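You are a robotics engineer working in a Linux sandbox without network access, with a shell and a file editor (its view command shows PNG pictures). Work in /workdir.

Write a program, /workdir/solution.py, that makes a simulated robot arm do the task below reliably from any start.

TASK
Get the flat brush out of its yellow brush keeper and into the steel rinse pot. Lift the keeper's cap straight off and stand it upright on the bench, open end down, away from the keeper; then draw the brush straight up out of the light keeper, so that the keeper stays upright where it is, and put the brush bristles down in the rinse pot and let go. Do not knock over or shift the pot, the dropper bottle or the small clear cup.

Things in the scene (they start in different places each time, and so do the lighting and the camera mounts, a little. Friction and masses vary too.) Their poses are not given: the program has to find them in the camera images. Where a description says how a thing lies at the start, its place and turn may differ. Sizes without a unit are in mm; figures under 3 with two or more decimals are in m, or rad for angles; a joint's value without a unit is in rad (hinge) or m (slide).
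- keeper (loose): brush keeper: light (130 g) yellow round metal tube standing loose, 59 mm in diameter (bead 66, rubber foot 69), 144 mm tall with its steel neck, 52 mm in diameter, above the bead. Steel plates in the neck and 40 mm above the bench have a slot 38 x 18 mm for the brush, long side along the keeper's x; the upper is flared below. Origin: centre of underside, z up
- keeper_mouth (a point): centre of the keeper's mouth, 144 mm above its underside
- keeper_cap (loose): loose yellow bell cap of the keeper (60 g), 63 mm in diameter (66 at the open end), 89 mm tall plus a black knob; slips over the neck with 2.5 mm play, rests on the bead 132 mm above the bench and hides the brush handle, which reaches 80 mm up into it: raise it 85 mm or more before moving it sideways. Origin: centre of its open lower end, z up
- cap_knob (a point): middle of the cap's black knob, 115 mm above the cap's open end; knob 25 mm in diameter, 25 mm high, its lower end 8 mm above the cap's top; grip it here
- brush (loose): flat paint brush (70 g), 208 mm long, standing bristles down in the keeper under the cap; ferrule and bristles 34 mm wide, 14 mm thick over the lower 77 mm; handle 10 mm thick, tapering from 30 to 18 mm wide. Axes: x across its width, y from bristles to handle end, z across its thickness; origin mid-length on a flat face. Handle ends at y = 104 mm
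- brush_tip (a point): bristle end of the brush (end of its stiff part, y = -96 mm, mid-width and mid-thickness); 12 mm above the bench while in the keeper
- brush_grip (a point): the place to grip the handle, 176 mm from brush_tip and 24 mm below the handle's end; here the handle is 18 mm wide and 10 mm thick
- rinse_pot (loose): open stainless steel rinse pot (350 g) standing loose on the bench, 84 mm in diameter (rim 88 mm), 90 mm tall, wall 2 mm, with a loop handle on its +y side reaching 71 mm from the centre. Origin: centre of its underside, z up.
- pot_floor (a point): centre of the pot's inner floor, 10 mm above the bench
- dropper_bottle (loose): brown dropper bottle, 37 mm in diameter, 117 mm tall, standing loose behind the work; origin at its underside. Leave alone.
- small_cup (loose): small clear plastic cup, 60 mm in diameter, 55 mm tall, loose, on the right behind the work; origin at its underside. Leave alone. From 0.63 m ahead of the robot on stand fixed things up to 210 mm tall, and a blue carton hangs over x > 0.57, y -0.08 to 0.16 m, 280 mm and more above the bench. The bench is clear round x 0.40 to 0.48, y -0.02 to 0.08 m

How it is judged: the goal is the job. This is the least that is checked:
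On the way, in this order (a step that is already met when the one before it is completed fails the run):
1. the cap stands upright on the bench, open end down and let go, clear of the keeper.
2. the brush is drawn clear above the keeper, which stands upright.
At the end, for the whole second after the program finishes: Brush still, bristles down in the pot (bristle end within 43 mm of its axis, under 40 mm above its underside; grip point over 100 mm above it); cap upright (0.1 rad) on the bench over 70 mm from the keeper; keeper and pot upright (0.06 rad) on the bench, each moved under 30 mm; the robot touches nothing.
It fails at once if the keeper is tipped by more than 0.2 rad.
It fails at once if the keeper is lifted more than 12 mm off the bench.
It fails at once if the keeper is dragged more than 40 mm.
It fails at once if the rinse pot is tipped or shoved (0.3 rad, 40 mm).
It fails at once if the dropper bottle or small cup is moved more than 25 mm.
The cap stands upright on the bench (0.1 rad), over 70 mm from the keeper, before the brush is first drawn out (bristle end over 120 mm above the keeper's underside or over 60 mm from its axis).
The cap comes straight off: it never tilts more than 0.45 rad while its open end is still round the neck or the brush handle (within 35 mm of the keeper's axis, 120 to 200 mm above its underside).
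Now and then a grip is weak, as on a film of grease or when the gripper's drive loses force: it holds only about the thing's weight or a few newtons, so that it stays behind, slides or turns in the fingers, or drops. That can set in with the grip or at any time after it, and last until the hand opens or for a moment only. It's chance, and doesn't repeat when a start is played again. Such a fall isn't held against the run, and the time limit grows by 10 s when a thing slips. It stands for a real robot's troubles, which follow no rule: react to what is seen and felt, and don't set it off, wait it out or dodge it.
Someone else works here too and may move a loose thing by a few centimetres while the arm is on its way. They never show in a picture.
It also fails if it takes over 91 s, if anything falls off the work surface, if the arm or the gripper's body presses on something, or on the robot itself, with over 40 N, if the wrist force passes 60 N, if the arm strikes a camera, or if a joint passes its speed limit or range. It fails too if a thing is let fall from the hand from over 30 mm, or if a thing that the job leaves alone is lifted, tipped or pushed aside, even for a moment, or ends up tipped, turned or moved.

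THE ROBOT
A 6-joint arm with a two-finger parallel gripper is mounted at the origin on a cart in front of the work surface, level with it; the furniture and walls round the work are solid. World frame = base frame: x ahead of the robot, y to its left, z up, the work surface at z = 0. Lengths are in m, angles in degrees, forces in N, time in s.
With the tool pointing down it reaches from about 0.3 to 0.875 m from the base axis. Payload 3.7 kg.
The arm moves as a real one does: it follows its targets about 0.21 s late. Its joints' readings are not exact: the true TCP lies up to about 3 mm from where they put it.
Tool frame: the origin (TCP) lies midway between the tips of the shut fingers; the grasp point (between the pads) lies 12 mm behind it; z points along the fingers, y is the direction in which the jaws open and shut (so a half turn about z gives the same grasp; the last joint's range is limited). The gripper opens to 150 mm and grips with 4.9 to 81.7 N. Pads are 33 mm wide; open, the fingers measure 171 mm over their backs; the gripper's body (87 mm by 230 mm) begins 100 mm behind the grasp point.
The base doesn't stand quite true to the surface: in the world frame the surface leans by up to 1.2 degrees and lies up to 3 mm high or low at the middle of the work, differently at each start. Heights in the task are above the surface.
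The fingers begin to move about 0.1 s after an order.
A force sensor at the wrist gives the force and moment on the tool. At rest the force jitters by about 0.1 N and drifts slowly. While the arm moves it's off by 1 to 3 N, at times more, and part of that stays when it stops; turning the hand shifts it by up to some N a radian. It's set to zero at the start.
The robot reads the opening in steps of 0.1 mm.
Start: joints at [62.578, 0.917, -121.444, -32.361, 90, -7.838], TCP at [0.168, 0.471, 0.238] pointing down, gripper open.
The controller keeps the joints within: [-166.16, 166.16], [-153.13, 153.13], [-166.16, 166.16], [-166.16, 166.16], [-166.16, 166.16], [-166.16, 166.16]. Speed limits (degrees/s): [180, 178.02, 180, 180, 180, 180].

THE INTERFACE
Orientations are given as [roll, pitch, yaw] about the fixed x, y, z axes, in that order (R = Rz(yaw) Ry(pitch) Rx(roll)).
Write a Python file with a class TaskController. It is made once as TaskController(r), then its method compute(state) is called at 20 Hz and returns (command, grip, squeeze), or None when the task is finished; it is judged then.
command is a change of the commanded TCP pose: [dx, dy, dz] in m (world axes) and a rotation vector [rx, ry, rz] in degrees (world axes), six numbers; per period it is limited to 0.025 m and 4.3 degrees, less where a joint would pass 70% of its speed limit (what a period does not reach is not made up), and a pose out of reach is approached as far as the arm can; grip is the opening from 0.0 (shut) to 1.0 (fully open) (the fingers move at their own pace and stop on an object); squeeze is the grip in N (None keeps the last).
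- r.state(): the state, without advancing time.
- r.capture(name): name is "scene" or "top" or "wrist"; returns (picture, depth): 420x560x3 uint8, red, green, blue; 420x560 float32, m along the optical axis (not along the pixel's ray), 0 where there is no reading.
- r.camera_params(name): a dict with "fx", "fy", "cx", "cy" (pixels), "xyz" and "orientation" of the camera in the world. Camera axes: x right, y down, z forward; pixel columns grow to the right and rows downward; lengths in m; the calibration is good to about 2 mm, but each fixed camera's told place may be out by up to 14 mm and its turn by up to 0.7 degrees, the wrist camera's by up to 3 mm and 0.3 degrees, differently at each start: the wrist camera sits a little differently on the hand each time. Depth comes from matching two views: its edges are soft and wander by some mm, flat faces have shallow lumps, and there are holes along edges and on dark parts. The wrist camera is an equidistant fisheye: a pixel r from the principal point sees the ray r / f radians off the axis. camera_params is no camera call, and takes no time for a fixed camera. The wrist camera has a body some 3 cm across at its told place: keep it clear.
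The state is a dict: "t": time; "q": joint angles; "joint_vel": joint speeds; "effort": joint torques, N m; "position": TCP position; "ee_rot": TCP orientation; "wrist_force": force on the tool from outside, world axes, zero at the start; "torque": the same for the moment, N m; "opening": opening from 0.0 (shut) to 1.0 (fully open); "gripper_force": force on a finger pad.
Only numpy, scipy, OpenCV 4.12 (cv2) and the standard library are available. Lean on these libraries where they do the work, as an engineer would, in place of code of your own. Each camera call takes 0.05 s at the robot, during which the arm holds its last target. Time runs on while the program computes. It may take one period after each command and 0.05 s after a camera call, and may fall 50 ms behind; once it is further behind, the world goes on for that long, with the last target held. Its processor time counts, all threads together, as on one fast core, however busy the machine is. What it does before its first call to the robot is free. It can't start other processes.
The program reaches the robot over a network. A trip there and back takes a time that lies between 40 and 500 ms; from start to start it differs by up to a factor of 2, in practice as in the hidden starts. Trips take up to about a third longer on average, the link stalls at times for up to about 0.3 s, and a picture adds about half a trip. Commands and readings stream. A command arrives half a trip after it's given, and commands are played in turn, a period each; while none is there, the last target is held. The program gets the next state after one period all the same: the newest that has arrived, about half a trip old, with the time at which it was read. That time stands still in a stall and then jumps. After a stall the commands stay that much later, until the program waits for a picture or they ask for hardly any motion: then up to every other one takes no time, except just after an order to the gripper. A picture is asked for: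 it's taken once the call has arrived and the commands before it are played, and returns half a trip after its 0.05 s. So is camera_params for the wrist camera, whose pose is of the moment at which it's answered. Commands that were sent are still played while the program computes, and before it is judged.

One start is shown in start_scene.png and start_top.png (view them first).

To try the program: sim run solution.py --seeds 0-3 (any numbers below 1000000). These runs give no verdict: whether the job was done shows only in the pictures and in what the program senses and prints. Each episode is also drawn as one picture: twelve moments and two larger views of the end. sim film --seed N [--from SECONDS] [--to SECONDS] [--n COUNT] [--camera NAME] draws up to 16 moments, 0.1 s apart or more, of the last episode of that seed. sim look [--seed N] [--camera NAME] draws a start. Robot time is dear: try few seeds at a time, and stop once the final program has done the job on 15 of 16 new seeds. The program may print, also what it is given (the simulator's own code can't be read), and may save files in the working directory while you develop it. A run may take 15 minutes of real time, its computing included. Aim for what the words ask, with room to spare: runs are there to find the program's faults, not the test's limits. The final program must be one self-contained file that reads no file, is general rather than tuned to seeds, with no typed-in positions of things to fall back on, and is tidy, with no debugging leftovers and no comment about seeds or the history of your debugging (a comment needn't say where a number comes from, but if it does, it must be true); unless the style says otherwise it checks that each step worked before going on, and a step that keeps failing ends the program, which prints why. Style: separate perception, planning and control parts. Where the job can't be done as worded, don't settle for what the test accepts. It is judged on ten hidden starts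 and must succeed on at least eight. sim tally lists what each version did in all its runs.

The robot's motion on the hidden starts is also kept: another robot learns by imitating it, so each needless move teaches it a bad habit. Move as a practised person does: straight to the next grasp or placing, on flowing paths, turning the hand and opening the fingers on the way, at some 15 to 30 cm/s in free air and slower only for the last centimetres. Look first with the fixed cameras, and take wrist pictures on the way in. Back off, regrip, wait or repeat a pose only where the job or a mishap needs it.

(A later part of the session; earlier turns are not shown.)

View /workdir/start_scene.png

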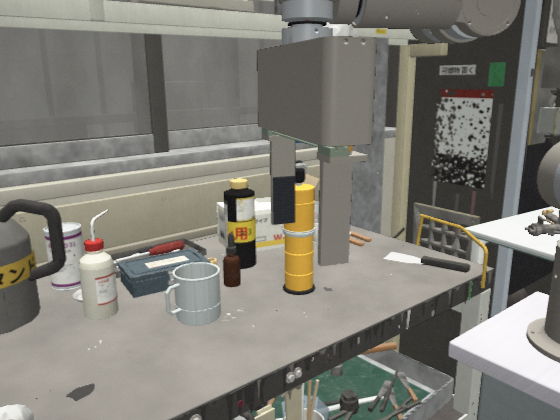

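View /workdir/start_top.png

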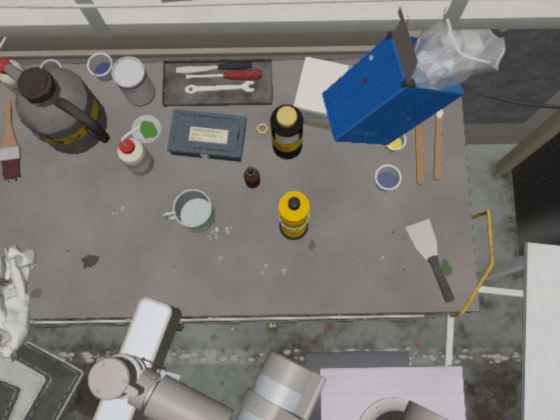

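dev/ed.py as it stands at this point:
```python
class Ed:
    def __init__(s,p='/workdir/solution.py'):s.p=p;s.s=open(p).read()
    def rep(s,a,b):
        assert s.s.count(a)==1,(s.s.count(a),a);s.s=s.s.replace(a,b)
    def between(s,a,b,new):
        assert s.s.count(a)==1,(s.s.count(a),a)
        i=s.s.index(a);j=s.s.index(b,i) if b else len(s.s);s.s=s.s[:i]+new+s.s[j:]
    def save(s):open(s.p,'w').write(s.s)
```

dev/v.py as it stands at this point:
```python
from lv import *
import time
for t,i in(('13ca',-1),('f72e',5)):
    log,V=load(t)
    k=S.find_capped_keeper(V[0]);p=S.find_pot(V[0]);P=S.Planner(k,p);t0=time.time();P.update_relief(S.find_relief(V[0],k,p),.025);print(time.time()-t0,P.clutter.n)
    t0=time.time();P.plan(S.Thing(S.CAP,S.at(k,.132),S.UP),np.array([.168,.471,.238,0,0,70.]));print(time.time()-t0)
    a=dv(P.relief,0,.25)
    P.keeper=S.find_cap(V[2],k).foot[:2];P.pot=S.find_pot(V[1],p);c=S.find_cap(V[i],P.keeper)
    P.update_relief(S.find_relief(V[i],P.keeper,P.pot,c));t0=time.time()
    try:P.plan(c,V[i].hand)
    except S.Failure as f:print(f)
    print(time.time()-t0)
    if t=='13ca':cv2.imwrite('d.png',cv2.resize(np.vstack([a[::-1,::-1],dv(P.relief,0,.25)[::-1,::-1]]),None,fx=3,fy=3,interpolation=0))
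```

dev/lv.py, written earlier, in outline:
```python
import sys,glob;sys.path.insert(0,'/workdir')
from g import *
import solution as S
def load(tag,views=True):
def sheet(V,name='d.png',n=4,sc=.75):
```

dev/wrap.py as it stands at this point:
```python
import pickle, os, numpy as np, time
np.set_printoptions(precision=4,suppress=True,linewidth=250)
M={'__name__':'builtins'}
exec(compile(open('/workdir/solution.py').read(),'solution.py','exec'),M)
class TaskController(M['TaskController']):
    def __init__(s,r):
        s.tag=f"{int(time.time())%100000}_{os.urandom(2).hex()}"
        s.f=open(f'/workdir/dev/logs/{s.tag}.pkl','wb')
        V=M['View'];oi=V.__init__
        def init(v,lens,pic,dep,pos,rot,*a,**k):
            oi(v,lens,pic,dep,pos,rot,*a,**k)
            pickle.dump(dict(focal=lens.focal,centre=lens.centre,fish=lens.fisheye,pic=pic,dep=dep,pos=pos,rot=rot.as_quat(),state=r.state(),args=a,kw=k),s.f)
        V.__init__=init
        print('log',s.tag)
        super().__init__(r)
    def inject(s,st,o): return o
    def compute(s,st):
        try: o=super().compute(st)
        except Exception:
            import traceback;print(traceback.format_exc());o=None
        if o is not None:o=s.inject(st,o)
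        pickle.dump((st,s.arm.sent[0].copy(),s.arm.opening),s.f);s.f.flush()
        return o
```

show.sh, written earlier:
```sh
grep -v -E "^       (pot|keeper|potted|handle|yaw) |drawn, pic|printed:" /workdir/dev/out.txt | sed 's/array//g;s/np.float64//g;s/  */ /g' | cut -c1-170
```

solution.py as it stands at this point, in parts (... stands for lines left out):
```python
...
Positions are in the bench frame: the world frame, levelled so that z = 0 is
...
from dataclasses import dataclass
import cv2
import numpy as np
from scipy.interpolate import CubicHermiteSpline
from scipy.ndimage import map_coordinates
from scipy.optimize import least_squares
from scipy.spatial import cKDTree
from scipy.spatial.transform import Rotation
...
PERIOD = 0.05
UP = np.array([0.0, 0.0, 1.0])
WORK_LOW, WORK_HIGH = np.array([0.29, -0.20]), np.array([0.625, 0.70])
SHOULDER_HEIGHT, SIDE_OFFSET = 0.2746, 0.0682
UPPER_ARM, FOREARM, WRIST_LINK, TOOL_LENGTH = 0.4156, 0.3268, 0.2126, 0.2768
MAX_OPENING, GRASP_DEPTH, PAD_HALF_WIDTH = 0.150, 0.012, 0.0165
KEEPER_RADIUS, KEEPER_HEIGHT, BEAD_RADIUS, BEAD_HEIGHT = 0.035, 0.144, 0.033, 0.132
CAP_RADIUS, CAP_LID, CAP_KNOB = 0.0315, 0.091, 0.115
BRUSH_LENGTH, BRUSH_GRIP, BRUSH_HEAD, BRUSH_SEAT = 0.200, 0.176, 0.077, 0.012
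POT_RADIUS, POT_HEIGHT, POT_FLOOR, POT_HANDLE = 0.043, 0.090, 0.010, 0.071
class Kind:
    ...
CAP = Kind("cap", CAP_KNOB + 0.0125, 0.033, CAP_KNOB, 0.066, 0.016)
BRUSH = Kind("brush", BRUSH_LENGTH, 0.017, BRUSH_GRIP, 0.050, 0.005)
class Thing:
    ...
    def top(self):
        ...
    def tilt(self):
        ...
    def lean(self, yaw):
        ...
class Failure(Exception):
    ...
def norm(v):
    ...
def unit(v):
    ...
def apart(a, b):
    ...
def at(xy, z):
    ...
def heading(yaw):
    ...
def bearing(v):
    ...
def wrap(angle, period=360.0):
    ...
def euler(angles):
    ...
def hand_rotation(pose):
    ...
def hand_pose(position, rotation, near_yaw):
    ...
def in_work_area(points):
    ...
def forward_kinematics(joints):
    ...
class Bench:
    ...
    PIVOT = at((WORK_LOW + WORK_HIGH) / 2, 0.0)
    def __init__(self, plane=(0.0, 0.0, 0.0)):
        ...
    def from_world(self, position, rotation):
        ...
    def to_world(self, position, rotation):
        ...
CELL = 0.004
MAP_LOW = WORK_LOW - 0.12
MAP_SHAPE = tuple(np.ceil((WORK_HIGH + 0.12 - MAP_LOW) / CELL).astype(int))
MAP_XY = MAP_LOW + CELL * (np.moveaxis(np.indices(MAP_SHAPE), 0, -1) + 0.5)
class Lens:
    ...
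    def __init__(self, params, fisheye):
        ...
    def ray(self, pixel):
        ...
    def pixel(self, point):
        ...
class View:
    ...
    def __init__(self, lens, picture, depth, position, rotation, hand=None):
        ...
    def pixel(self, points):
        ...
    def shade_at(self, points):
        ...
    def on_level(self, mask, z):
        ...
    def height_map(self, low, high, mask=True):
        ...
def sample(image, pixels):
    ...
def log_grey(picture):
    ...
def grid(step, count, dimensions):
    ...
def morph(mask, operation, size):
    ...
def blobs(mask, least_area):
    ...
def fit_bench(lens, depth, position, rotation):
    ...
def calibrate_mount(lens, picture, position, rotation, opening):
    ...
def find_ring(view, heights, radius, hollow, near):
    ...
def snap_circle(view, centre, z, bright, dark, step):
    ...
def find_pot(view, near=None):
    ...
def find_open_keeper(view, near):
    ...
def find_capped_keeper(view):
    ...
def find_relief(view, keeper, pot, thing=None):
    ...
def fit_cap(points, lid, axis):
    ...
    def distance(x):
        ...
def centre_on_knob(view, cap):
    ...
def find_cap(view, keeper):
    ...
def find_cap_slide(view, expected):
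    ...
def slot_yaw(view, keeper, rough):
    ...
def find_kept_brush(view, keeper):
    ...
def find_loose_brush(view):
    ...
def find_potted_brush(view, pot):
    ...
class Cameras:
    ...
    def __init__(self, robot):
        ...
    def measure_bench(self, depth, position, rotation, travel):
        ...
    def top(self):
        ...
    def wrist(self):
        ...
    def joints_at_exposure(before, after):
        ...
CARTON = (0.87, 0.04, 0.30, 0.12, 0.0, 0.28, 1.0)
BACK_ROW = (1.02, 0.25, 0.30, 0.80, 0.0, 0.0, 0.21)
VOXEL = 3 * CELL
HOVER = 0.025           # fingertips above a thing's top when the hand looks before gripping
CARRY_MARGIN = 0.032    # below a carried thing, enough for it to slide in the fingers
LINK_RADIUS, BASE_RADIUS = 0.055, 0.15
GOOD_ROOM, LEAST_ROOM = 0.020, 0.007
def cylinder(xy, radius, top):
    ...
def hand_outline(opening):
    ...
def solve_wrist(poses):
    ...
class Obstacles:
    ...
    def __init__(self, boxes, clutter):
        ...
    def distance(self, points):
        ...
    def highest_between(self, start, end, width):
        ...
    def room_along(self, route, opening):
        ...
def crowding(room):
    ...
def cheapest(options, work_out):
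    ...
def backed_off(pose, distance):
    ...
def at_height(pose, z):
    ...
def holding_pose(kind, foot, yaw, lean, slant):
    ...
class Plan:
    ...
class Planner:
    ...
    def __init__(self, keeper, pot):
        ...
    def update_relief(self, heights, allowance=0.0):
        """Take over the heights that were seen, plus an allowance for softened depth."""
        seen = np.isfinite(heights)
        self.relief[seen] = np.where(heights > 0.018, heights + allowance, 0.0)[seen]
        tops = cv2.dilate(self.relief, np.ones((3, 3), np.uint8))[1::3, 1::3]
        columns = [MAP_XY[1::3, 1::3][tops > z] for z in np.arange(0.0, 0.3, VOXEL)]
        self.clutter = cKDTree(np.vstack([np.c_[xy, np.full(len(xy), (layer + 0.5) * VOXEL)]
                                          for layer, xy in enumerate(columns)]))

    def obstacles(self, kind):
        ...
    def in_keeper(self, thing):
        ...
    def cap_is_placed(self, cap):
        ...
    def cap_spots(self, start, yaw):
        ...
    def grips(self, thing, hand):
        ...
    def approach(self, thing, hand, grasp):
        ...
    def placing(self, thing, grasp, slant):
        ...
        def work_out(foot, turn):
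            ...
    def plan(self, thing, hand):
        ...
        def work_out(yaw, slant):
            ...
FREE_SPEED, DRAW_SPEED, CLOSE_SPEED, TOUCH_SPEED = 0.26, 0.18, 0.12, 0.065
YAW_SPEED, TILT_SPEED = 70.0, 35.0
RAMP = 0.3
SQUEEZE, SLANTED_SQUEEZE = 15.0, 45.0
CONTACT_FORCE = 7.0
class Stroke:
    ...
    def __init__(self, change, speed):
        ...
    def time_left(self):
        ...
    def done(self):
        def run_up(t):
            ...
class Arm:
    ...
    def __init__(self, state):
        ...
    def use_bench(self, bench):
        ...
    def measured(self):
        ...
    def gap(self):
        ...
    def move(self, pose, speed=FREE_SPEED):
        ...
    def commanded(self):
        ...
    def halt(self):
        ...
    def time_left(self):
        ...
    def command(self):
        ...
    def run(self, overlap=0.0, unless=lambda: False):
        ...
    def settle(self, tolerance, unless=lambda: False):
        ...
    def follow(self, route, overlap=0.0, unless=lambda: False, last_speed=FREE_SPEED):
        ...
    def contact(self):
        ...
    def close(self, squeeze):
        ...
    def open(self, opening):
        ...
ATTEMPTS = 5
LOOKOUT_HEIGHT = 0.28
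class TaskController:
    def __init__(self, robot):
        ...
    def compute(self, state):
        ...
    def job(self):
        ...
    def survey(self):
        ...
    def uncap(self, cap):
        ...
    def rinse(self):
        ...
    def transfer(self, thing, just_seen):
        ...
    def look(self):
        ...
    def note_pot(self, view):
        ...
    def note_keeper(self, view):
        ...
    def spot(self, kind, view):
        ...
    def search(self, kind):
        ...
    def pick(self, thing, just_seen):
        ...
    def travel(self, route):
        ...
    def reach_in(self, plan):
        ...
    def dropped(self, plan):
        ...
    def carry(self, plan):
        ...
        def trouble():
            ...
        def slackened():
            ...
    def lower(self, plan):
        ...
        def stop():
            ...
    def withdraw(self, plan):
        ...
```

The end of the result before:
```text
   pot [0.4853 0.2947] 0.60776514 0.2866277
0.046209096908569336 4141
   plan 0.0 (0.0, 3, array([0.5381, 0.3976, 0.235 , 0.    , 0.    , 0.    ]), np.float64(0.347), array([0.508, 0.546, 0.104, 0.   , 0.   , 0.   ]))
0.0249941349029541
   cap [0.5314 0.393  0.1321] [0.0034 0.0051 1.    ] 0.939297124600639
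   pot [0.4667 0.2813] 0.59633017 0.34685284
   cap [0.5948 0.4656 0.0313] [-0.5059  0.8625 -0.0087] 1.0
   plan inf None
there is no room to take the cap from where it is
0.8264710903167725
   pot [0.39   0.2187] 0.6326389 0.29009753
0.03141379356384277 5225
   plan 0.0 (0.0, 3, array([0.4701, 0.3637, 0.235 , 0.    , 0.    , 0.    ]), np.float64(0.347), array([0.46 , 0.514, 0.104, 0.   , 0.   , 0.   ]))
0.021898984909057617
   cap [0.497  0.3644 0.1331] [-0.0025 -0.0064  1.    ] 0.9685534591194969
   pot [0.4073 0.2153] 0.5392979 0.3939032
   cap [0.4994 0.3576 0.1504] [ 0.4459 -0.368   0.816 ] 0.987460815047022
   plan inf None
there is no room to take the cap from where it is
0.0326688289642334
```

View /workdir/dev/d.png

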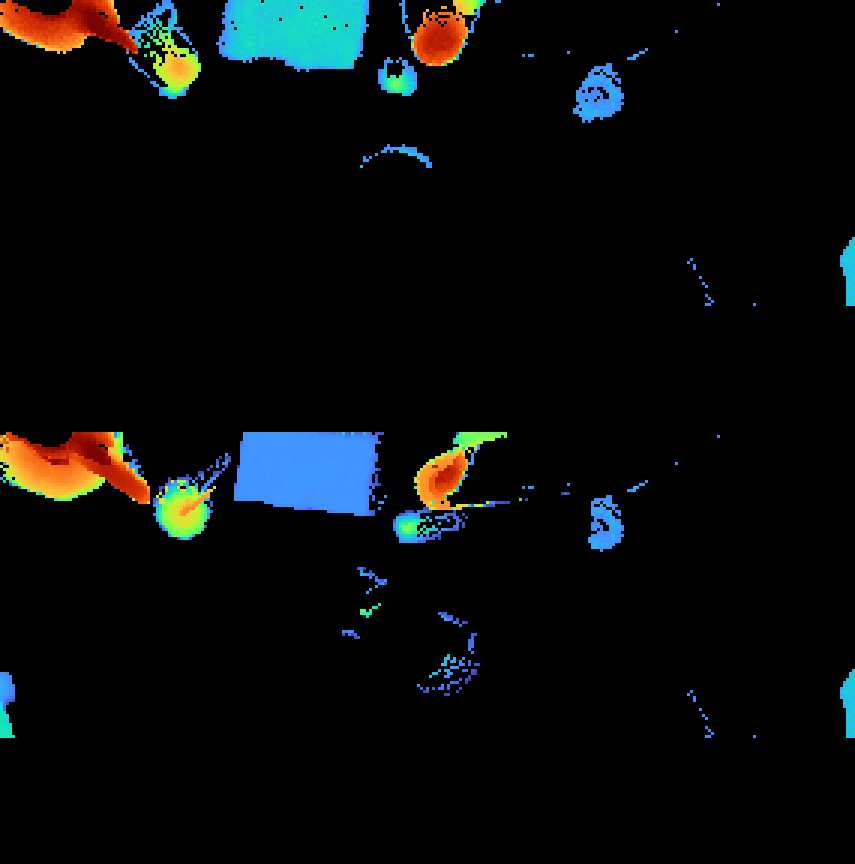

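```bash
cd /workdir; python3 - <<'E'
import sys;sys.path.insert(0,'dev')
from ed import Ed
e=Ed();rep=e.rep;between=e.between
rep('''        tops = cv2.dilate''','''        self.relief = cv2.medianBlur(self.relief, 5)    # drops the streaks that depth edges leave
        tops = cv2.dilate''')
e.save()
E
cd dev; python3 v.py; cat > v3.py <<'E'
from lv import *
import time,io,contextlib
rng=np.random.default_rng(0)
for kind in(S.CAP,S.BRUSH):
  res=[]
  for t in('13ca','f72e','c13f','3c80'):
    with contextlib.redirect_stdout(io.StringIO()):
        log,V=load(t);k=S.find_capped_keeper(V[0]);p=S.find_pot(V[0]);P=S.Planner(k,p);P.update_relief(S.find_relief(V[0],k,p),.0)
        pl=P.plan(S.Thing(S.CAP,S.at(k,.132),S.UP),np.array([.168,.471,.238,0,0,70.]));P.cap=pl.place[:3]
    n=0
    while n<10:
        u=rng.random();c=k+u*((pl.place[:2] if kind is S.CAP else p)-k)+rng.normal(0,.06,2);yaw=rng.uniform(-180,180);a=S.heading(yaw)
        th=S.Thing(kind,S.at(c,.032 if kind is S.CAP else .007)-a*kind.length/2,a);pts=np.linspace(th.foot,th.top,10)
        if not S.in_work_area(pts).all() or S.apart(pts,k).min()<.035+kind.radius or S.apart(pts,p).min()<.044+kind.radius or kind is S.BRUSH and S.apart(pts,P.cap).min()<.05:continue
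        n+=1;t0=time.time()
        with contextlib.redirect_stdout(io.StringIO()):
            try:r=P.plan(th,np.r_[k,.33,0,0,0])
            except S.Failure:r=None
        g=th.foot+a*kind.grip
        print(kind.name,g[:2],round(yaw),'dk %.3f dp %.3f'%(S.apart(g,k),S.apart(g,p)),r and (r.slant,r.grasp[4:],r.place[4:]),round(time.time()-t0,2));res.append(r is not None)
  print(np.mean(res))
E
python3 v3.py | sed 's/array//g;s/np.float64//g'
```

```text
   pot [0.4853 0.2947] 0.60776514 0.2866277
0.03670048713684082 3683
   plan 0.0 (0.0, 3, array([0.5381, 0.3976, 0.235 , 0.    , 0.    , 0.    ]), np.float64(0.347), array([0.508, 0.546, 0.104, 0.   , 0.   , 0.   ]))
0.021070480346679688
   cap [0.5314 0.393  0.1321] [0.0034 0.0051 1.    ] 0.939297124600639
   pot [0.4667 0.2813] 0.59633017 0.34685284
   cap [0.5948 0.4656 0.0313] [-0.5059  0.8625 -0.0087] 1.0
   plan inf None
there is no room to take the cap from where it is
0.7943141460418701
   pot [0.39   0.2187] 0.6326389 0.29009753
0.03165602684020996 4666
   plan 0.0 (0.0, 3, array([0.4701, 0.3637, 0.235 , 0.    , 0.    , 0.    ]), np.float64(0.347), array([0.46 , 0.514, 0.104, 0.   , 0.   , 0.   ]))
0.022666215896606445
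   cap [0.497  0.3644 0.1331] [-0.0025 -0.0064  1.    ] 0.9685534591194969
   pot [0.4073 0.2153] 0.5392979 0.3939032
   cap [0.4994 0.3576 0.1504] [ 0.4459 -0.368   0.816 ] 0.987460815047022
   plan inf None
there is no room to take the cap from where it is
0.02966022491455078
cap [0.46   0.5253] -174 dk 0.150 dp 0.232 ((45.0), ([-45.    ,   5.9499]), ([ 45.    , 105.9499])) 0.39
cap [0.5419 0.6474] 83 dk 0.250 dp 0.357 None 0.06
cap [0.5385 0.5265] -28 dk 0.129 dp 0.238 None 0.09
cap [0.5478 0.4768] -51 dk 0.080 dp 0.193 None 0.12
cap [0.5442 0.579 ] 44 dk 0.182 dp 0.290 None 0.38
cap [0.6111 0.3804] -94 dk 0.075 dp 0.152 None 0.12
cap [0.5006 0.5868] 29 dk 0.193 dp 0.293 None 0.57
cap [0.4657 0.5552] 159 dk 0.173 dp 0.261 ((45.0), ([-45.    , -20.8393]), ([ 45.    , 119.1607])) 0.95
cap [0.349  0.4776] 154 dk 0.205 dp 0.228 ((45.0), ([-45.    , -26.2244]), ([  45.    , -106.2244])) 0.52
cap [0.4366 0.5739] 178 dk 0.203 dp 0.283 ((45.0), ([-45.    ,  -1.7653]), ([ 45.    , -21.7653])) 0.38
cap [0.5679 0.5084] -1 dk 0.175 dp 0.340 None 0.07
cap [0.5075 0.5563] 82 dk 0.196 dp 0.357 None 0.06
cap [0.5285 0.5246] 131 dk 0.171 dp 0.336 ((45.0), ([-45.    , -49.0896]), ([ 45.    , -49.0896])) 1.38
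cap [0.3656 0.5349] 170 dk 0.201 dp 0.317 ((45.0), ([-45.    ,  -9.8536]), ([45.    , -9.8536])) 0.02
cap [0.5711 0.4868] 14 dk 0.159 dp 0.324 None 0.08
cap [0.3946 0.4384] 84 dk 0.106 dp 0.220 ((-54.0), ([36.    , 83.5222]), ([-54.    ,  43.5222])) 1.21
cap [0.4277 0.4986] -156 dk 0.141 dp 0.282 None 0.1
cap [0.5516 0.519 ] -25 dk 0.175 dp 0.341 None 0.1
cap [0.5083 0.4623] -93 dk 0.106 dp 0.271 None 0.43
cap [0.4589 0.4382] 31 dk 0.075 dp 0.230 None 0.07
cap [0.3781 0.0061] -76 dk 0.203 dp 0.482 ((45.0), ([-45.    , 103.8316]), ([ 45.    , 103.8316])) 0.08
cap [0.4669 0.0467] 125 dk 0.162 dp 0.424 None 0.59
cap [ 0.3552 -0.0401] -176 dk 0.254 dp 0.533 None 0.05
cap [0.3633 0.1334] 131 dk 0.095 dp 0.368 None 0.05
cap [0.4721 0.1197] -4 dk 0.095 dp 0.351 None 0.08
cap [ 0.4165 -0.029 ] -83 dk 0.233 dp 0.507 ((45.0), ([-45.    ,  97.1412]), ([45.    , 97.1412])) 0.04
cap [0.4535 0.0337] -56 dk 0.172 dp 0.438 None 0.08
cap [0.4044 0.1387] 153 dk 0.069 dp 0.348 None 0.06
cap [ 0.4572 -0.0672] -129 dk 0.272 dp 0.538 None 3.43
cap [0.4058 0.1062] -38 dk 0.100 dp 0.378 None 0.11
cap [ 0.4092 -0.028 ] -110 dk 0.226 dp 0.449 ((45.0), ([-45.    ,  69.8867]), ([ 45.    , 109.8867])) 0.05
cap [0.3146 0.0006] 173 dk 0.211 dp 0.452 None 0.04
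cap [0.3404 0.0941] 172 dk 0.115 dp 0.357 None 0.04
cap [0.3831 0.118 ] 62 dk 0.080 dp 0.317 None 0.09
cap [0.3059 0.0813] 166 dk 0.144 dp 0.385 None 0.04
cap [0.4416 0.1235] 134 dk 0.089 dp 0.294 None 0.41
cap [0.3238 0.1622] 133 dk 0.077 dp 0.308 None 0.05
cap [ 0.3181 -0.0221] -109 dk 0.232 dp 0.471 None 0.05
cap [ 0.4697 -0.0568] -114 dk 0.266 dp 0.468 None 3.19
cap [0.356 0.04 ] 178 dk 0.162 dp 0.400 None 0.04
0.25
brush [0.5654 0.4725] 23 dk 0.080 dp 0.195 None 0.05
brush [0.3832 0.2414] -111 dk 0.220 dp 0.115 ((81.0), ([-9.    , 69.0542]), ([ 81.    , 109.0542])) 0.07
brush [0.5692 0.2523] 28 dk 0.149 dp 0.094 None 0.07
brush [0.5184 0.0344] -71 dk 0.364 dp 0.262 None 0.1
brush [0.4221 0.4785] 170 dk 0.141 dp 0.194 ((45.0), ([-45.    , -10.2127]), ([45.    , 69.7873])) 0.19
brush [0.4518 0.241 ] 156 dk 0.179 dp 0.063 None 0.13
brush [0.6176 0.1451] -87 dk 0.265 dp 0.200 None 0.11
brush [0.6007 0.5282] 92 dk 0.145 dp 0.260 None 0.07
brush [0.357 0.218] -113 dk 0.255 dp 0.150 None 0.13
brush [0.6097 0.2934] -81 dk 0.126 dp 0.124 None 0.12
brush [0.4732 0.248 ] -37 dk 0.116 dp 0.088 None 0.15
brush [0.4571 0.0991] -29 dk 0.265 dp 0.137 None 0.13
brush [0.5257 0.315 ] -105 dk 0.074 dp 0.166 None 0.14
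brush [0.4952 0.2239] -46 dk 0.142 dp 0.105 None 0.21
brush [0.3627 0.3231] 142 dk 0.115 dp 0.108 ((45.0), ([-45.    , -37.6696]), ([ 45.    , -77.6696])) 0.04
brush [0.4762 0.2733] 123 dk 0.091 dp 0.102 None 0.13
brush [0.371  0.3393] 140 dk 0.102 dp 0.122 ((45.0), ([-45.   , -39.967]), ([ 45.   , -79.967])) 0.05
brush [0.3167 0.4768] 123 dk 0.191 dp 0.268 ((45.0), ([-45.    , -57.4986]), ([ 45.    , -77.4986])) 0.03
brush [0.4692 0.0784] 21 dk 0.285 dp 0.161 None 0.11
brush [0.3332 0.2974] -175 dk 0.152 dp 0.097 ((81.0), ([-9.    ,  4.6828]), ([81.    , 84.6828])) 0.26
brush [0.4773 0.3227] 19 dk 0.129 dp 0.150 ((-72.0), ([18.   , 18.983]), ([-72.   ,  18.983])) 0.3
brush [0.5604 0.2712] 81 dk 0.149 dp 0.201 None 0.13
brush [0.5307 0.3857] -30 dk 0.209 dp 0.083 None 0.13
brush [0.4361 0.3738] 136 dk 0.170 dp 0.124 ((45.0), ([-45.    , -44.0484]), ([ 45.    , -44.0484])) 0.12
brush [0.4974 0.2632] -70 dk 0.092 dp 0.205 None 0.16
brush [0.5576 0.252 ] 66 dk 0.139 dp 0.219 None 0.13
brush [0.6151 0.3049] 88 dk 0.213 dp 0.189 None 0.12
brush [0.5812 0.2491] 36 dk 0.161 dp 0.227 None 0.08
brush [0.4732 0.3014] -141 dk 0.108 dp 0.172 None 0.1
brush [0.3776 0.4359] 108 dk 0.238 dp 0.144 ((45.0), ([-45.    , -71.6499]), ([ 45.    , -71.6499])) 0.02
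brush [0.4028 0.1259] -127 dk 0.072 dp 0.302 None 0.06
brush [0.5364 0.3239] -118 dk 0.192 dp 0.091 None 0.14
brush [0.4571 0.1979] -121 dk 0.065 dp 0.218 None 0.09
brush [0.4081 0.3845] 146 dk 0.188 dp 0.102 ((45.0), ([-45.    , -33.7971]), ([ 45.    , -33.7971])) 0.35
brush [0.3621 0.2734] -160 dk 0.081 dp 0.199 None 0.06
brush [0.4738 0.1916] -55 dk 0.082 dp 0.221 None 0.13
brush [0.4515 0.2925] 29 dk 0.112 dp 0.130 ((-72.0), ([18.    , 29.3691]), ([-72.    ,  29.3691])) 0.29
brush [0.4951 0.2778] -30 dk 0.131 dp 0.133 None 0.14
brush [0.4073 0.2745] 155 dk 0.079 dp 0.168 None 0.13
brush [0.4583 0.3282] -49 dk 0.147 dp 0.095 None 0.14
0.275
```

```bash
cd /workdir/dev; cat > v.py <<'E'
from lv import *
log,V=load('f72e');i=5
k=S.find_capped_keeper(V[0]);p=S.find_pot(V[0]);P=S.Planner(k,p);P.update_relief(S.find_relief(V[0],k,p),.025)
P.keeper=S.find_cap(V[2],k).foot[:2];P.pot=S.find_pot(V[1],p);c=S.find_cap(V[i],P.keeper);h=V[i].hand
O=P.obstacles(S.CAP)
for cost,yaw,sl in P.grips(c,h):
    g=S.holding_pose(S.CAP,c.foot,yaw,c.lean(yaw),sl);a=P.approach(c,h,g);print(cost,g,sl,S.solve_wrist(np.array([*a,g]))[0],O.room_along([*a,g],.066),P.placing(c,g,sl)[0])
E
python3 v.py; cd ..; sim run dev/wrap.py --seeds 14-21 > dev/out.txt; sh dev/show.sh | grep -v -E "^ (cap|brown)"
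```

```text
   pot [0.39   0.2187] 0.6326389 0.29009753
   cap [0.497  0.3644 0.1331] [-0.0025 -0.0064  1.    ] 0.9685534591194969
   pot [0.4073 0.2153] 0.5392979 0.3939032
   cap [0.4994 0.3576 0.1504] [ 0.4459 -0.368   0.816 ] 0.987460815047022
13.173176735026061 [  0.5453   0.3197   0.2345   0.      35.3174 -39.5317] -0.0 True -0.03327602804570463 inf
128.17317673502606 [  0.5479   0.3176   0.2328   0.      17.6587 -39.5317] -17.658691185028704 True 0.0 5.0
46.82682326497394 [  0.5453   0.3197   0.2345   0.     -35.3174 140.4683] 0.0 False -0.033276028045704655 inf
61.82682326497394 [  0.5479   0.3176   0.2328   0.     -17.6587 140.4683] 17.658691185028704 False 0.0 10.0
seed 14: ran (17.8 s)
 peaks (forces smoothed over 0.04 s; joint_speed as a share of its limit): {'wrist_N': 2.17, 'joint_speed': 0.44}
 log 19024_7ca4
 mount [ 1. -1.25 -1.5 ]
 plan 0.0 (0.0, 3, ([0.4572, 0.3689, 0.235 , 0. , 0. , 0. ]), (0.347), ([0.444, 0.53 , 0.104, 0. , 0. , 0. ]))
 look 2.4417 [ 0.4556 0.3702 0.3085 0.0569 -0.1872 0.6112]
 plan 0.0 (0.0, 1, ([0.4681, 0.3603, 0.2354, 0. , 0. , 0. ]), (0.347), ([0.46 , 0.514, 0.104, 0. , 0. , 0. ]))
 look 3.425 [ 0.4679 0.3604 0.2421 -0.1136 0.0356 -0.0181]
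 plan 0.0 (0.0, 3, ([0.4679, 0.3602, 0.2354, 0. , 0. , 0. ]), (0.347), ([0.46 , 0.514, 0.104, 0. , 0. , 0. ]))
 gap 0.024592 3.9333
 look 6.3583 [ 0.4615 0.5151 0.1947 0.0467 -0.1466 -0.0469]
 slide 0.00034281025306812096
 look 7.85 [ 0.4604 0.5147 0.1054 0.0207 -0.1421 0.0048]
 plan 118.0 (0.0, 3, ([ 0.4683, 0.359 , 0.176 , 0. , 0. , 36.9224]), (0.34), ([ 0.5107, 0.1913, 0.176 , 0. , 0. , -8.0776]))
 look 9.875 [ 0.4694 0.3628 0.2615 -0.091 -0.2824 35.8308]
 plan 76.0 (0.0, 1, ([ 0.4678, 0.3606, 0.1761, 0. , 0. , 37.7689]), (0.34), ([ 0.5087, 0.192 , 0.176 , 0. , 0. , -7.2311]))
 look 10.95 [ 0.4677 0.3607 0.1825 -0.0052 0.0566 37.7536]
 plan 73.0 (0.0, 3, ([ 0.4675, 0.3603, 0.1762, 0. , 0. , 37.0602]), (0.34), ([ 0.5087, 0.192 , 0.176 , 0. , 0. , -7.9398]))
 gap 0.00986 11.4583
 look 13.85 [ 0.509 0.195 0.3154 0.03 -0.305 -7.238 ]
 look 16.225 [ 0.5114 0.1922 0.246 0.0552 -0.2757 -7.9506]
 look 16.4417 [ 0.5103 0.1919 0.2589 0.0108 -0.1727 -7.9938]
 Done: the cap stands on the bench and the brush is in the pot.
seed 15: ran (19.03 s)
 peaks (forces smoothed over 0.04 s; joint_speed as a share of its limit): {'wrist_N': 2.17, 'joint_speed': 0.49}
 log 19024_232a
 mount [-0.5 2. 0.25]
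 plan 0.0 (0.0, 3, ([0.419 , 0.2983, 0.235 , 0. , 0. , 0. ]), (0.347), ([0.428, 0.146, 0.104, 0. , 0. , 0. ]))
 look 2.65 [ 0.4175 0.3 0.3085 -0.0179 -0.2139 0.6115]
 plan 0.0 (0.0, 1, ([0.4244, 0.2869, 0.2351, 0. , 0. , 0. ]), (0.347), ([0.428, 0.13 , 0.104, 0. , 0. , 0. ]))
 look 3.725 [ 0.4241 0.2873 0.2425 -0.1119 -0.0008 -0.029 ]
 plan 0.0 (0.0, 3, ([0.4241, 0.2875, 0.2352, 0. , 0. , 0. ]), (0.347), ([0.428, 0.13 , 0.104, 0. , 0. , 0. ]))
 gap 0.024592 4.275
 look 7.0167 [ 0.4281 0.13 0.1527 -0.0657 0.2311 -0.0126]
 slide 0.000982064491994089
 look 8.6917 [ 0.4284 0.1307 0.1065 -0.1134 -0.2722 -0.0056]
 plan 37.0 (0.0, 3, ([ 0.4233, 0.2887, 0.176 , 0. , 0. , -36.8417]), (0.34), ([ 0.5227, 0.3407, 0.176 , 0. , 0. , -36.8417]))
 look 10.825 [ 0.4236 0.2872 0.2609 0.0301 -0.1354 -36.0627]
 plan 1.0 (0.0, 1, ([ 0.4239, 0.288 , 0.1755, 0. , 0. , -37.3934]), (0.34), ([ 0.522 , 0.3427, 0.176 , 0. , 0. , -37.3934]))
 look 12.1 [ 0.4234 0.2883 0.1826 -0.2032 -0.0154 -37.3741]
 plan 1.0 (0.0, 3, ([ 0.4246, 0.2877, 0.1761, 0. , 0. , -38.1271]), (0.34), ([ 0.522 , 0.3427, 0.176 , 0. , 0. , -38.1271]))
 gap 0.00986 12.65
 look 14.8333 [ 0.5206 0.3411 0.3149 0.0861 -0.1603 -38.2119]
 look 17.3833 [ 0.5239 0.3438 0.2466 0.1662 -0.1914 -38.1114]
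 look 17.6583 [ 0.5226 0.3433 0.2593 -0.098 -0.1057 -38.0862]
 Done: the cap stands on the bench and the brush is in the pot.
seed 16: ran (17.06 s, 0.05 s of it while the program computed)
 peaks (forces smoothed over 0.04 s; joint_speed as a share of its limit): {'wrist_N': 2.18, 'joint_speed': 0.33}
 log 19024_0fbb
 mount [ 1.5 -0.25 -0.25]
 plan 0.0 (0.0, 3, ([0.4137, 0.2834, 0.235 , 0. , 0. , 0. ]), (0.347), ([0.428, 0.13 , 0.104, 0. , 0. , 0. ]))
 look 2.325 [ 0.4119 0.2856 0.3093 0.0649 -0.2722 0.6924]
 plan 0.0 (0.0, 1, ([0.434 , 0.2965, 0.235 , 0. , 0. , 0. ]), (0.347), ([0.428, 0.146, 0.104, 0. , 0. , 0. ]))
 look 3.2667 [ 0.4341 0.2963 0.2429 -0.085 0.0022 -0.0511]
 plan 0.0 (0.0, 3, ([0.431 , 0.2959, 0.2351, 0. , 0. , 0. ]), (0.347), ([0.444, 0.146, 0.104, 0. , 0. , 0. ]))
 gap 0.024592 3.7583
 look 6.1417 [ 0.4461 0.1471 0.1962 0.0546 -0.2904 -0.0068]
 slide 0.00014605456204044853
 look 7.4833 [ 0.4444 0.1465 0.1067 0.0051 -0.2617 -0. ]
 plan 11.0 (0.0, 3, ([ 0.4333, 0.298 , 0.176 , 0. , 0. , -11.0817]), (0.34), ([ 0.5373, 0.4073, 0.176 , 0. , 0. , -11.0817]))
 look 9.45 [ 0.4347 0.2947 0.2605 0.0239 -0.2024 -10.7695]
 plan 0.0 (0.0, 1, ([ 0.435 , 0.2969, 0.1758, 0. , 0. , -11.525 ]), (0.34), ([ 0.5367, 0.4073, 0.176 , 0. , 0. , -11.525 ]))
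 look 10.4833 [ 0.4345 0.2973 0.1826 -0.1219 0.0247 -11.4976]
 plan 1.0 (0.0, 3, ([ 0.435 , 0.2974, 0.176 , 0. , 0. , -12.645 ]), (0.34), ([ 0.5367, 0.4073, 0.176 , 0. , 0. , -12.645 ]))
 gap 0.00986 10.9917
 look 13.2167 [ 0.5356 0.406 0.314 0.0679 -0.1598 -12.6417]
 look 15.5417 [ 0.5379 0.4074 0.2459 0.1301 -0.2282 -12.6522]
 look 15.7167 [ 0.5372 0.4069 0.2581 0.0754 -0.1864 -12.679 ]
 Done: the cap stands on the bench and the brush is in the pot.
seed 17: ran (18.5 s, 0.25 s of it while the program computed)
 peaks (forces smoothed over 0.04 s; joint_speed as a share of its limit): {'wrist_N': 3.26, 'joint_speed': 0.36}
 log 19024_5298
 mount [-1.75 -0.25 0.5 ]
 plan 13.0 (0.0, 3, ([0.4791, 0.1917, 0.235 , 0. , 0. , 0. ]), (0.347), ([0.396, 0.066, 0.104, 0. , 0. , 0. ]))
 look 2.7583 [ 0.4775 0.1938 0.3093 0.0252 -0.2375 0.4391]
 plan 90.0 (0.0, 1, ([0.5047, 0.1742, 0.2342, 0. , 0. , 0. ]), (0.347), ([0.38 , 0.258, 0.104, 0. , 0. , 0. ]))
 look 3.925 [ 0.5044 0.1744 0.2433 -0.0249 -0.006 -0.0559]
 plan 90.0 (0.0, 3, ([0.5042, 0.1745, 0.2342, 0. , 0. , 0. ]), (0.347), ([0.364, 0.242, 0.104, 0. , 0. , 0. ]))
 gap 0.024592 4.55
 look 7.0917 [ 0.3667 0.2433 0.1941 0.0572 -0.2218 -0.0413]
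 slide 0.0017830322023711098
 look 8.4917 [ 0.3644 0.2426 0.1064 0.0499 -0.2131 0.0036]
 plan 70.0 (0.0, 3, ([ 0.504 , 0.175 , 0.176 , 0. , 0. , -2.4677]), (0.34), ([ 0.492 , 0.374 , 0.176 , 0. , 0. , -2.4677]))
 look 10.4917 [ 0.5011 0.1776 0.2606 -0.0263 -0.1556 -2.4057]
 plan 69.0 (0.0, 1, ([ 0.5041, 0.1742, 0.1753, 0. , 0. , -2.352 ]), (0.34), ([ 0.4913, 0.374 , 0.176 , 0. , 0. , -2.352 ]))
 look 11.5417 [ 0.5036 0.1744 0.1832 -0.0504 0.0594 -2.3558]
 plan 69.0 (0.0, 3, ([ 0.5041, 0.1749, 0.1751, 0. , 0. , -3.6328]), (0.34), ([ 0.4913, 0.374 , 0.176 , 0. , 0. , -3.6328]))
 gap 0.00986 12.0417
 look 14.4917 [ 0.4921 0.3726 0.3131 0.0515 -0.142 -3.5735]
 look 16.9833 [ 0.4925 0.3756 0.2457 0.0863 -0.23 -3.6306]
 look 17.1583 [ 0.4917 0.375 0.2582 0.044 -0.177 -3.6192]
 Done: the cap stands on the bench and the brush is in the pot.
seed 18: ran (22.02 s, 0.05 s of it while the program computed)
 peaks (forces smoothed over 0.04 s; joint_speed as a share of its limit): {'wrist_N': 2.19, 'joint_speed': 0.23}
 log 19089_21c5
 mount [ 1.75 -1. 0.5 ]
 plan 0.0 (0.0, 3, ([0.5354, 0.4298, 0.235 , 0. , 0. , 0. ]), (0.347), ([0.508, 0.578, 0.104, 0. , 0. , 0. ]))
 look 3.0333 [ 0.5358 0.43 0.309 0.029 -0.1446 -0.0224]
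 plan 2.0 (0.0, 1, ([0.543 , 0.4222, 0.2351, 0. , 0. , 0. ]), (0.347), ([0.476, 0.562, 0.104, 0. , 0. , 0. ]))
 look 4.0417 [ 0.5427 0.4224 0.2421 -0.1079 0.0074 0.0107]
 plan 5.0 (0.0, 3, ([0.5426, 0.4232, 0.2351, 0. , 0. , 0. ]), (0.347), ([0.524, 0.578, 0.104, 0. , 0. , 0. ]))
 gap 0.024592 4.5917
 No firm hold on the cap. 5.0417
 look 5.9417 [ 0.5428 0.4236 0.2547 -0.1169 0.0754 -0.0003]
 The cap does not stand clear of the keeper: taking it again.
 plan 5.0 (0.0, 1, ([0.5426, 0.4245, 0.2351, 0. , 0. , 0. ]), (0.347), ([0.524, 0.578, 0.104, 0. , 0. , 0. ]))
 look 6.8917 [ 0.542 0.4248 0.2431 -0.104 0.058 0.0188]
 plan 5.0 (0.0, 3, ([0.5422, 0.4242, 0.2351, 0. , 0. , 0. ]), (0.347), ([0.524, 0.578, 0.104, 0. , 0. , 0. ]))
 gap 0.024592 7.4417
 look 9.925 [ 0.5252 0.5785 0.1947 0.0183 -0.1071 -0.0549]
 slide 0.0009210900727761595
 look 11.425 [ 0.5245 0.5786 0.1059 0.0384 -0.1459 -0.0124]
 plan 45.0 (0.0, 3, ([ 0.5423, 0.423 , 0.176 , 0. , 0. , -36.3861]), (0.34), ([ 0.4913, 0.2287, 0.176 , 0. , 0. , -36.3861]))
 look 13.5417 [ 0.543 0.4253 0.2615 0.0811 -0.162 -35.8625]
 plan 9.0 (0.0, 1, ([ 0.5424, 0.4221, 0.1756, 0. , 0. , -36.9324]), (0.34), ([ 0.4907, 0.2293, 0.176 , 0. , 0. , -36.9324]))
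 look 14.6417 [ 0.5421 0.4223 0.1825 -0.1527 -0.0406 -36.9374]
 plan 11.0 (0.0, 3, ([ 0.5425, 0.4228, 0.1758, 0. , 0. , -37.3712]), (0.34), ([ 0.4907, 0.2293, 0.176 , 0. , 0. , -37.3712]))
 gap 0.00986 15.15
 look 17.65 [ 0.492 0.2322 0.3156 0.168 -0.2271 -37.4507]
 look 20.175 [ 0.4924 0.2316 0.2462 0.1385 -0.1935 -37.3362]
 look 20.4083 [ 0.491 0.2312 0.2593 0.0005 -0.0975 -37.3585]
 look 20.6583 [ 0.4905 0.2311 0.2606 -0.06 -0.0568 -37.3646]
 Done: the cap stands on the bench and the brush is in the pot.
seed 19: ran (17.59 s)
 peaks (forces smoothed over 0.04 s; joint_speed as a share of its limit): {'wrist_N': 2.18, 'joint_speed': 0.27}
 log 19089_5eca
 mount [ 0.5 1. -1.75]
 plan 5.0 (0.0, 3, ([0.5081, 0.4397, 0.235 , 0. , 0. , 0. ]), (0.347), ([0.508, 0.594, 0.104, 0. , 0. , 0. ]))
 look 2.4417 [ 0.5065 0.4401 0.3091 0.1167 -0.186 0.5495]
 plan 5.0 (0.0, 1, ([0.5087, 0.4325, 0.2347, 0. , 0. , 0. ]), (0.347), ([0.428, 0.562, 0.104, 0. , 0. , 0. ]))
 look 3.525 [ 0.5086 0.4326 0.2425 -0.0779 0.0269 -0.0082]
 plan 5.0 (0.0, 3, ([0.5083, 0.4326, 0.2345, 0. , 0. , 0. ]), (0.347), ([0.428, 0.562, 0.104, 0. , 0. , 0. ]))
 gap 0.024592 4.0167
 look 6.4167 [ 0.4285 0.5633 0.1945 -0.0312 -0.065 0.0238]
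 slide 0.0016048332248254082
 look 7.7583 [ 0.4285 0.5627 0.1069 0.1059 -0.1097 0.009 ]
 plan 45.0 (0.0, 3, ([ 0.5077, 0.433 , 0.176 , 0. , 0. , -44.7481]), (0.34), ([ 0.4187, 0.3187, 0.176 , 0. , 0. , -44.7481]))
 look 9.8083 [ 0.5072 0.4358 0.2621 0.1716 -0.1609 -43.759 ]
 plan 1.0 (0.0, 1, ([ 0.5087, 0.4306, 0.1755, 0. , 0. , -45.5463]), (0.34), ([ 0.408 , 0.2993, 0.176 , 0. , 0. , -45.5463]))
 look 10.8417 [ 0.5084 0.4307 0.1829 -0.1487 -0.045 -45.5402]
 plan 0.0 (0.0, 3, ([ 0.5084, 0.4308, 0.1754, 0. , 0. , -45.4016]), (0.34), ([ 0.408 , 0.2993, 0.176 , 0. , 0. , -45.4016]))
 gap 0.00986 11.3417
 look 13.6417 [ 0.4101 0.3024 0.3147 0.1792 -0.1878 -45.3775]
 look 16.0667 [ 0.409 0.3006 0.2456 0.1692 -0.1336 -45.4024]
 look 16.25 [ 0.4081 0.2999 0.2583 0.129 -0.1077 -45.4027]
 Done: the cap stands on the bench and the brush is in the pot.
seed 20: ran (18.14 s, 0.05 s of it while the program computed)
 peaks (forces smoothed over 0.04 s; joint_speed as a share of its limit): {'wrist_N': 2.15, 'joint_speed': 0.27}
 log 19094_b9fa
 mount [-0.25 -0.75 -0.5 ]
 plan 5.0 (0.0, 3, ([0.5286, 0.3243, 0.235 , 0. , 0. , 0. ]), (0.347), ([0.444, 0.45 , 0.104, 0. , 0. , 0. ]))
 look 2.8167 [ 0.5261 0.3258 0.3083 -0.0058 -0.1215 0.4584]
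 plan 0.0 (0.0, 1, ([0.5431, 0.3373, 0.2352, 0. , 0. , 0. ]), (0.347), ([0.444, 0.45 , 0.104, 0. , 0. , 0. ]))
 look 3.7667 [ 0.5427 0.3373 0.2424 -0.1171 -0.004 -0.009 ]
 plan 0.0 (0.0, 3, ([0.5446, 0.3375, 0.2353, 0. , 0. , 0. ]), (0.347), ([0.444, 0.45 , 0.104, 0. , 0. , 0. ]))
 gap 0.024592 4.2667
 look 6.6833 [ 0.4441 0.452 0.194 0.019 -0.105 0.0492]
 slide 0.000357141786499926
 look 8.1 [ 0.4444 0.4508 0.1054 -0.0131 -0.1629 0.0014]
 plan 31.0 (0.0, 3, ([ 0.5457, 0.3373, 0.176 , 0. , 0. , -30.6838]), (0.34), ([ 0.422 , 0.1887, 0.176 , 0. , 0. , -30.6838]))
 look 10.0917 [ 0.5444 0.3402 0.2602 0.0565 -0.173 -29.9885]
 plan 17.0 (0.0, 1, ([ 0.545 , 0.337 , 0.1763, 0. , 0. , -13.6288]), (0.34), ([ 0.4253, 0.19 , 0.176 , 0. , 0. , -13.6288]))
 look 11.2 [ 0.545 0.3376 0.1837 -0.0607 -0.0549 -13.7929]
 plan 0.0 (0.0, 3, ([ 0.5447, 0.337 , 0.1762, 0. , 0. , -13.9048]), (0.34), ([ 0.4253, 0.19 , 0.176 , 0. , 0. , -13.9048]))
 gap 0.00986 11.7
 look 14.1083 [ 0.4277 0.1924 0.3142 0.0899 -0.2759 -13.9867]
 look 16.5833 [ 0.4262 0.1908 0.2459 0.0613 -0.2113 -13.9565]
 look 16.7917 [ 0.4251 0.1908 0.2588 0.0418 -0.2127 -13.9459]
 Done: the cap stands on the bench and the brush is in the pot.
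seed 21: ran (18.92 s, 0.05 s of it while the program computed)
 peaks (forces smoothed over 0.04 s; joint_speed as a share of its limit): {'wrist_N': 2.16, 'joint_speed': 0.43}
 log 19102_8692
 mount [-1.25 -1. -0.75]
 plan 0.0 (0.0, 3, ([0.4531, 0.2175, 0.235 , 0. , 0. , 0. ]), (0.347), ([0.444, 0.066, 0.104, 0. , 0. , 0. ]))
 look 2.8 [ 0.4517 0.2191 0.3097 0.0537 -0.2101 0.4524]
 plan 0.0 (0.0, 1, ([0.4507, 0.1952, 0.2362, 0. , 0. , 0. ]), (0.347), ([0.444, 0.034, 0.104, 0. , 0. , 0. ]))
 look 3.7917 [ 0.4501 0.195 0.2446 0.0041 -0.0348 -0.0581]
 plan 0.0 (0.0, 3, ([0.4498, 0.1956, 0.2363, 0. , 0. , 0. ]), (0.347), ([0.444, 0.034, 0.104, 0. , 0. , 0. ]))
 gap 0.024592 4.3417
 look 6.8333 [ 0.4461 0.0344 0.1954 0.0021 -0.1842 0.0123]
 slide 0.001777431369575283
 look 8.375 [ 0.4442 0.034 0.106 0.0381 -0.2558 -0.007 ]
 plan 30.0 (0.0, 3, ([ 0.4477, 0.1977, 0.176 , 0. , 0. , -29.9593]), (0.34), ([ 0.4707, 0.47 , 0.176 , 0. , 0. , -29.9593]))
 look 10.4583 [ 0.4485 0.1943 0.2611 0.0446 -0.1827 -29.2755]
 plan 0.0 (0.0, 1, ([ 0.4495, 0.195 , 0.1768, 0. , 0. , -29.772 ]), (0.34), ([ 0.4693, 0.4707, 0.176 , 0. , 0. , -29.772 ]))
 look 11.55 [ 0.4488 0.1952 0.183 -0.1113 0.0551 -29.7457]
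 plan 2.0 (0.0, 3, ([ 0.4497, 0.1954, 0.1771, 0. , 0. , -31.5236]), (0.34), ([ 0.4693, 0.4707, 0.176 , 0. , 0. , -31.5236]))
 gap 0.00986 12.1
 look 14.8833 [ 0.4698 0.4685 0.3135 0.0799 -0.0937 -31.5061]
 look 17.325 [ 0.4712 0.469 0.2454 0.1726 -0.1108 -31.5324]
 look 17.5667 [ 0.4701 0.4681 0.2581 0.0177 -0.0654 -31.5257]
 Done: the cap stands on the bench and the brush is in the pot.
8 run
```

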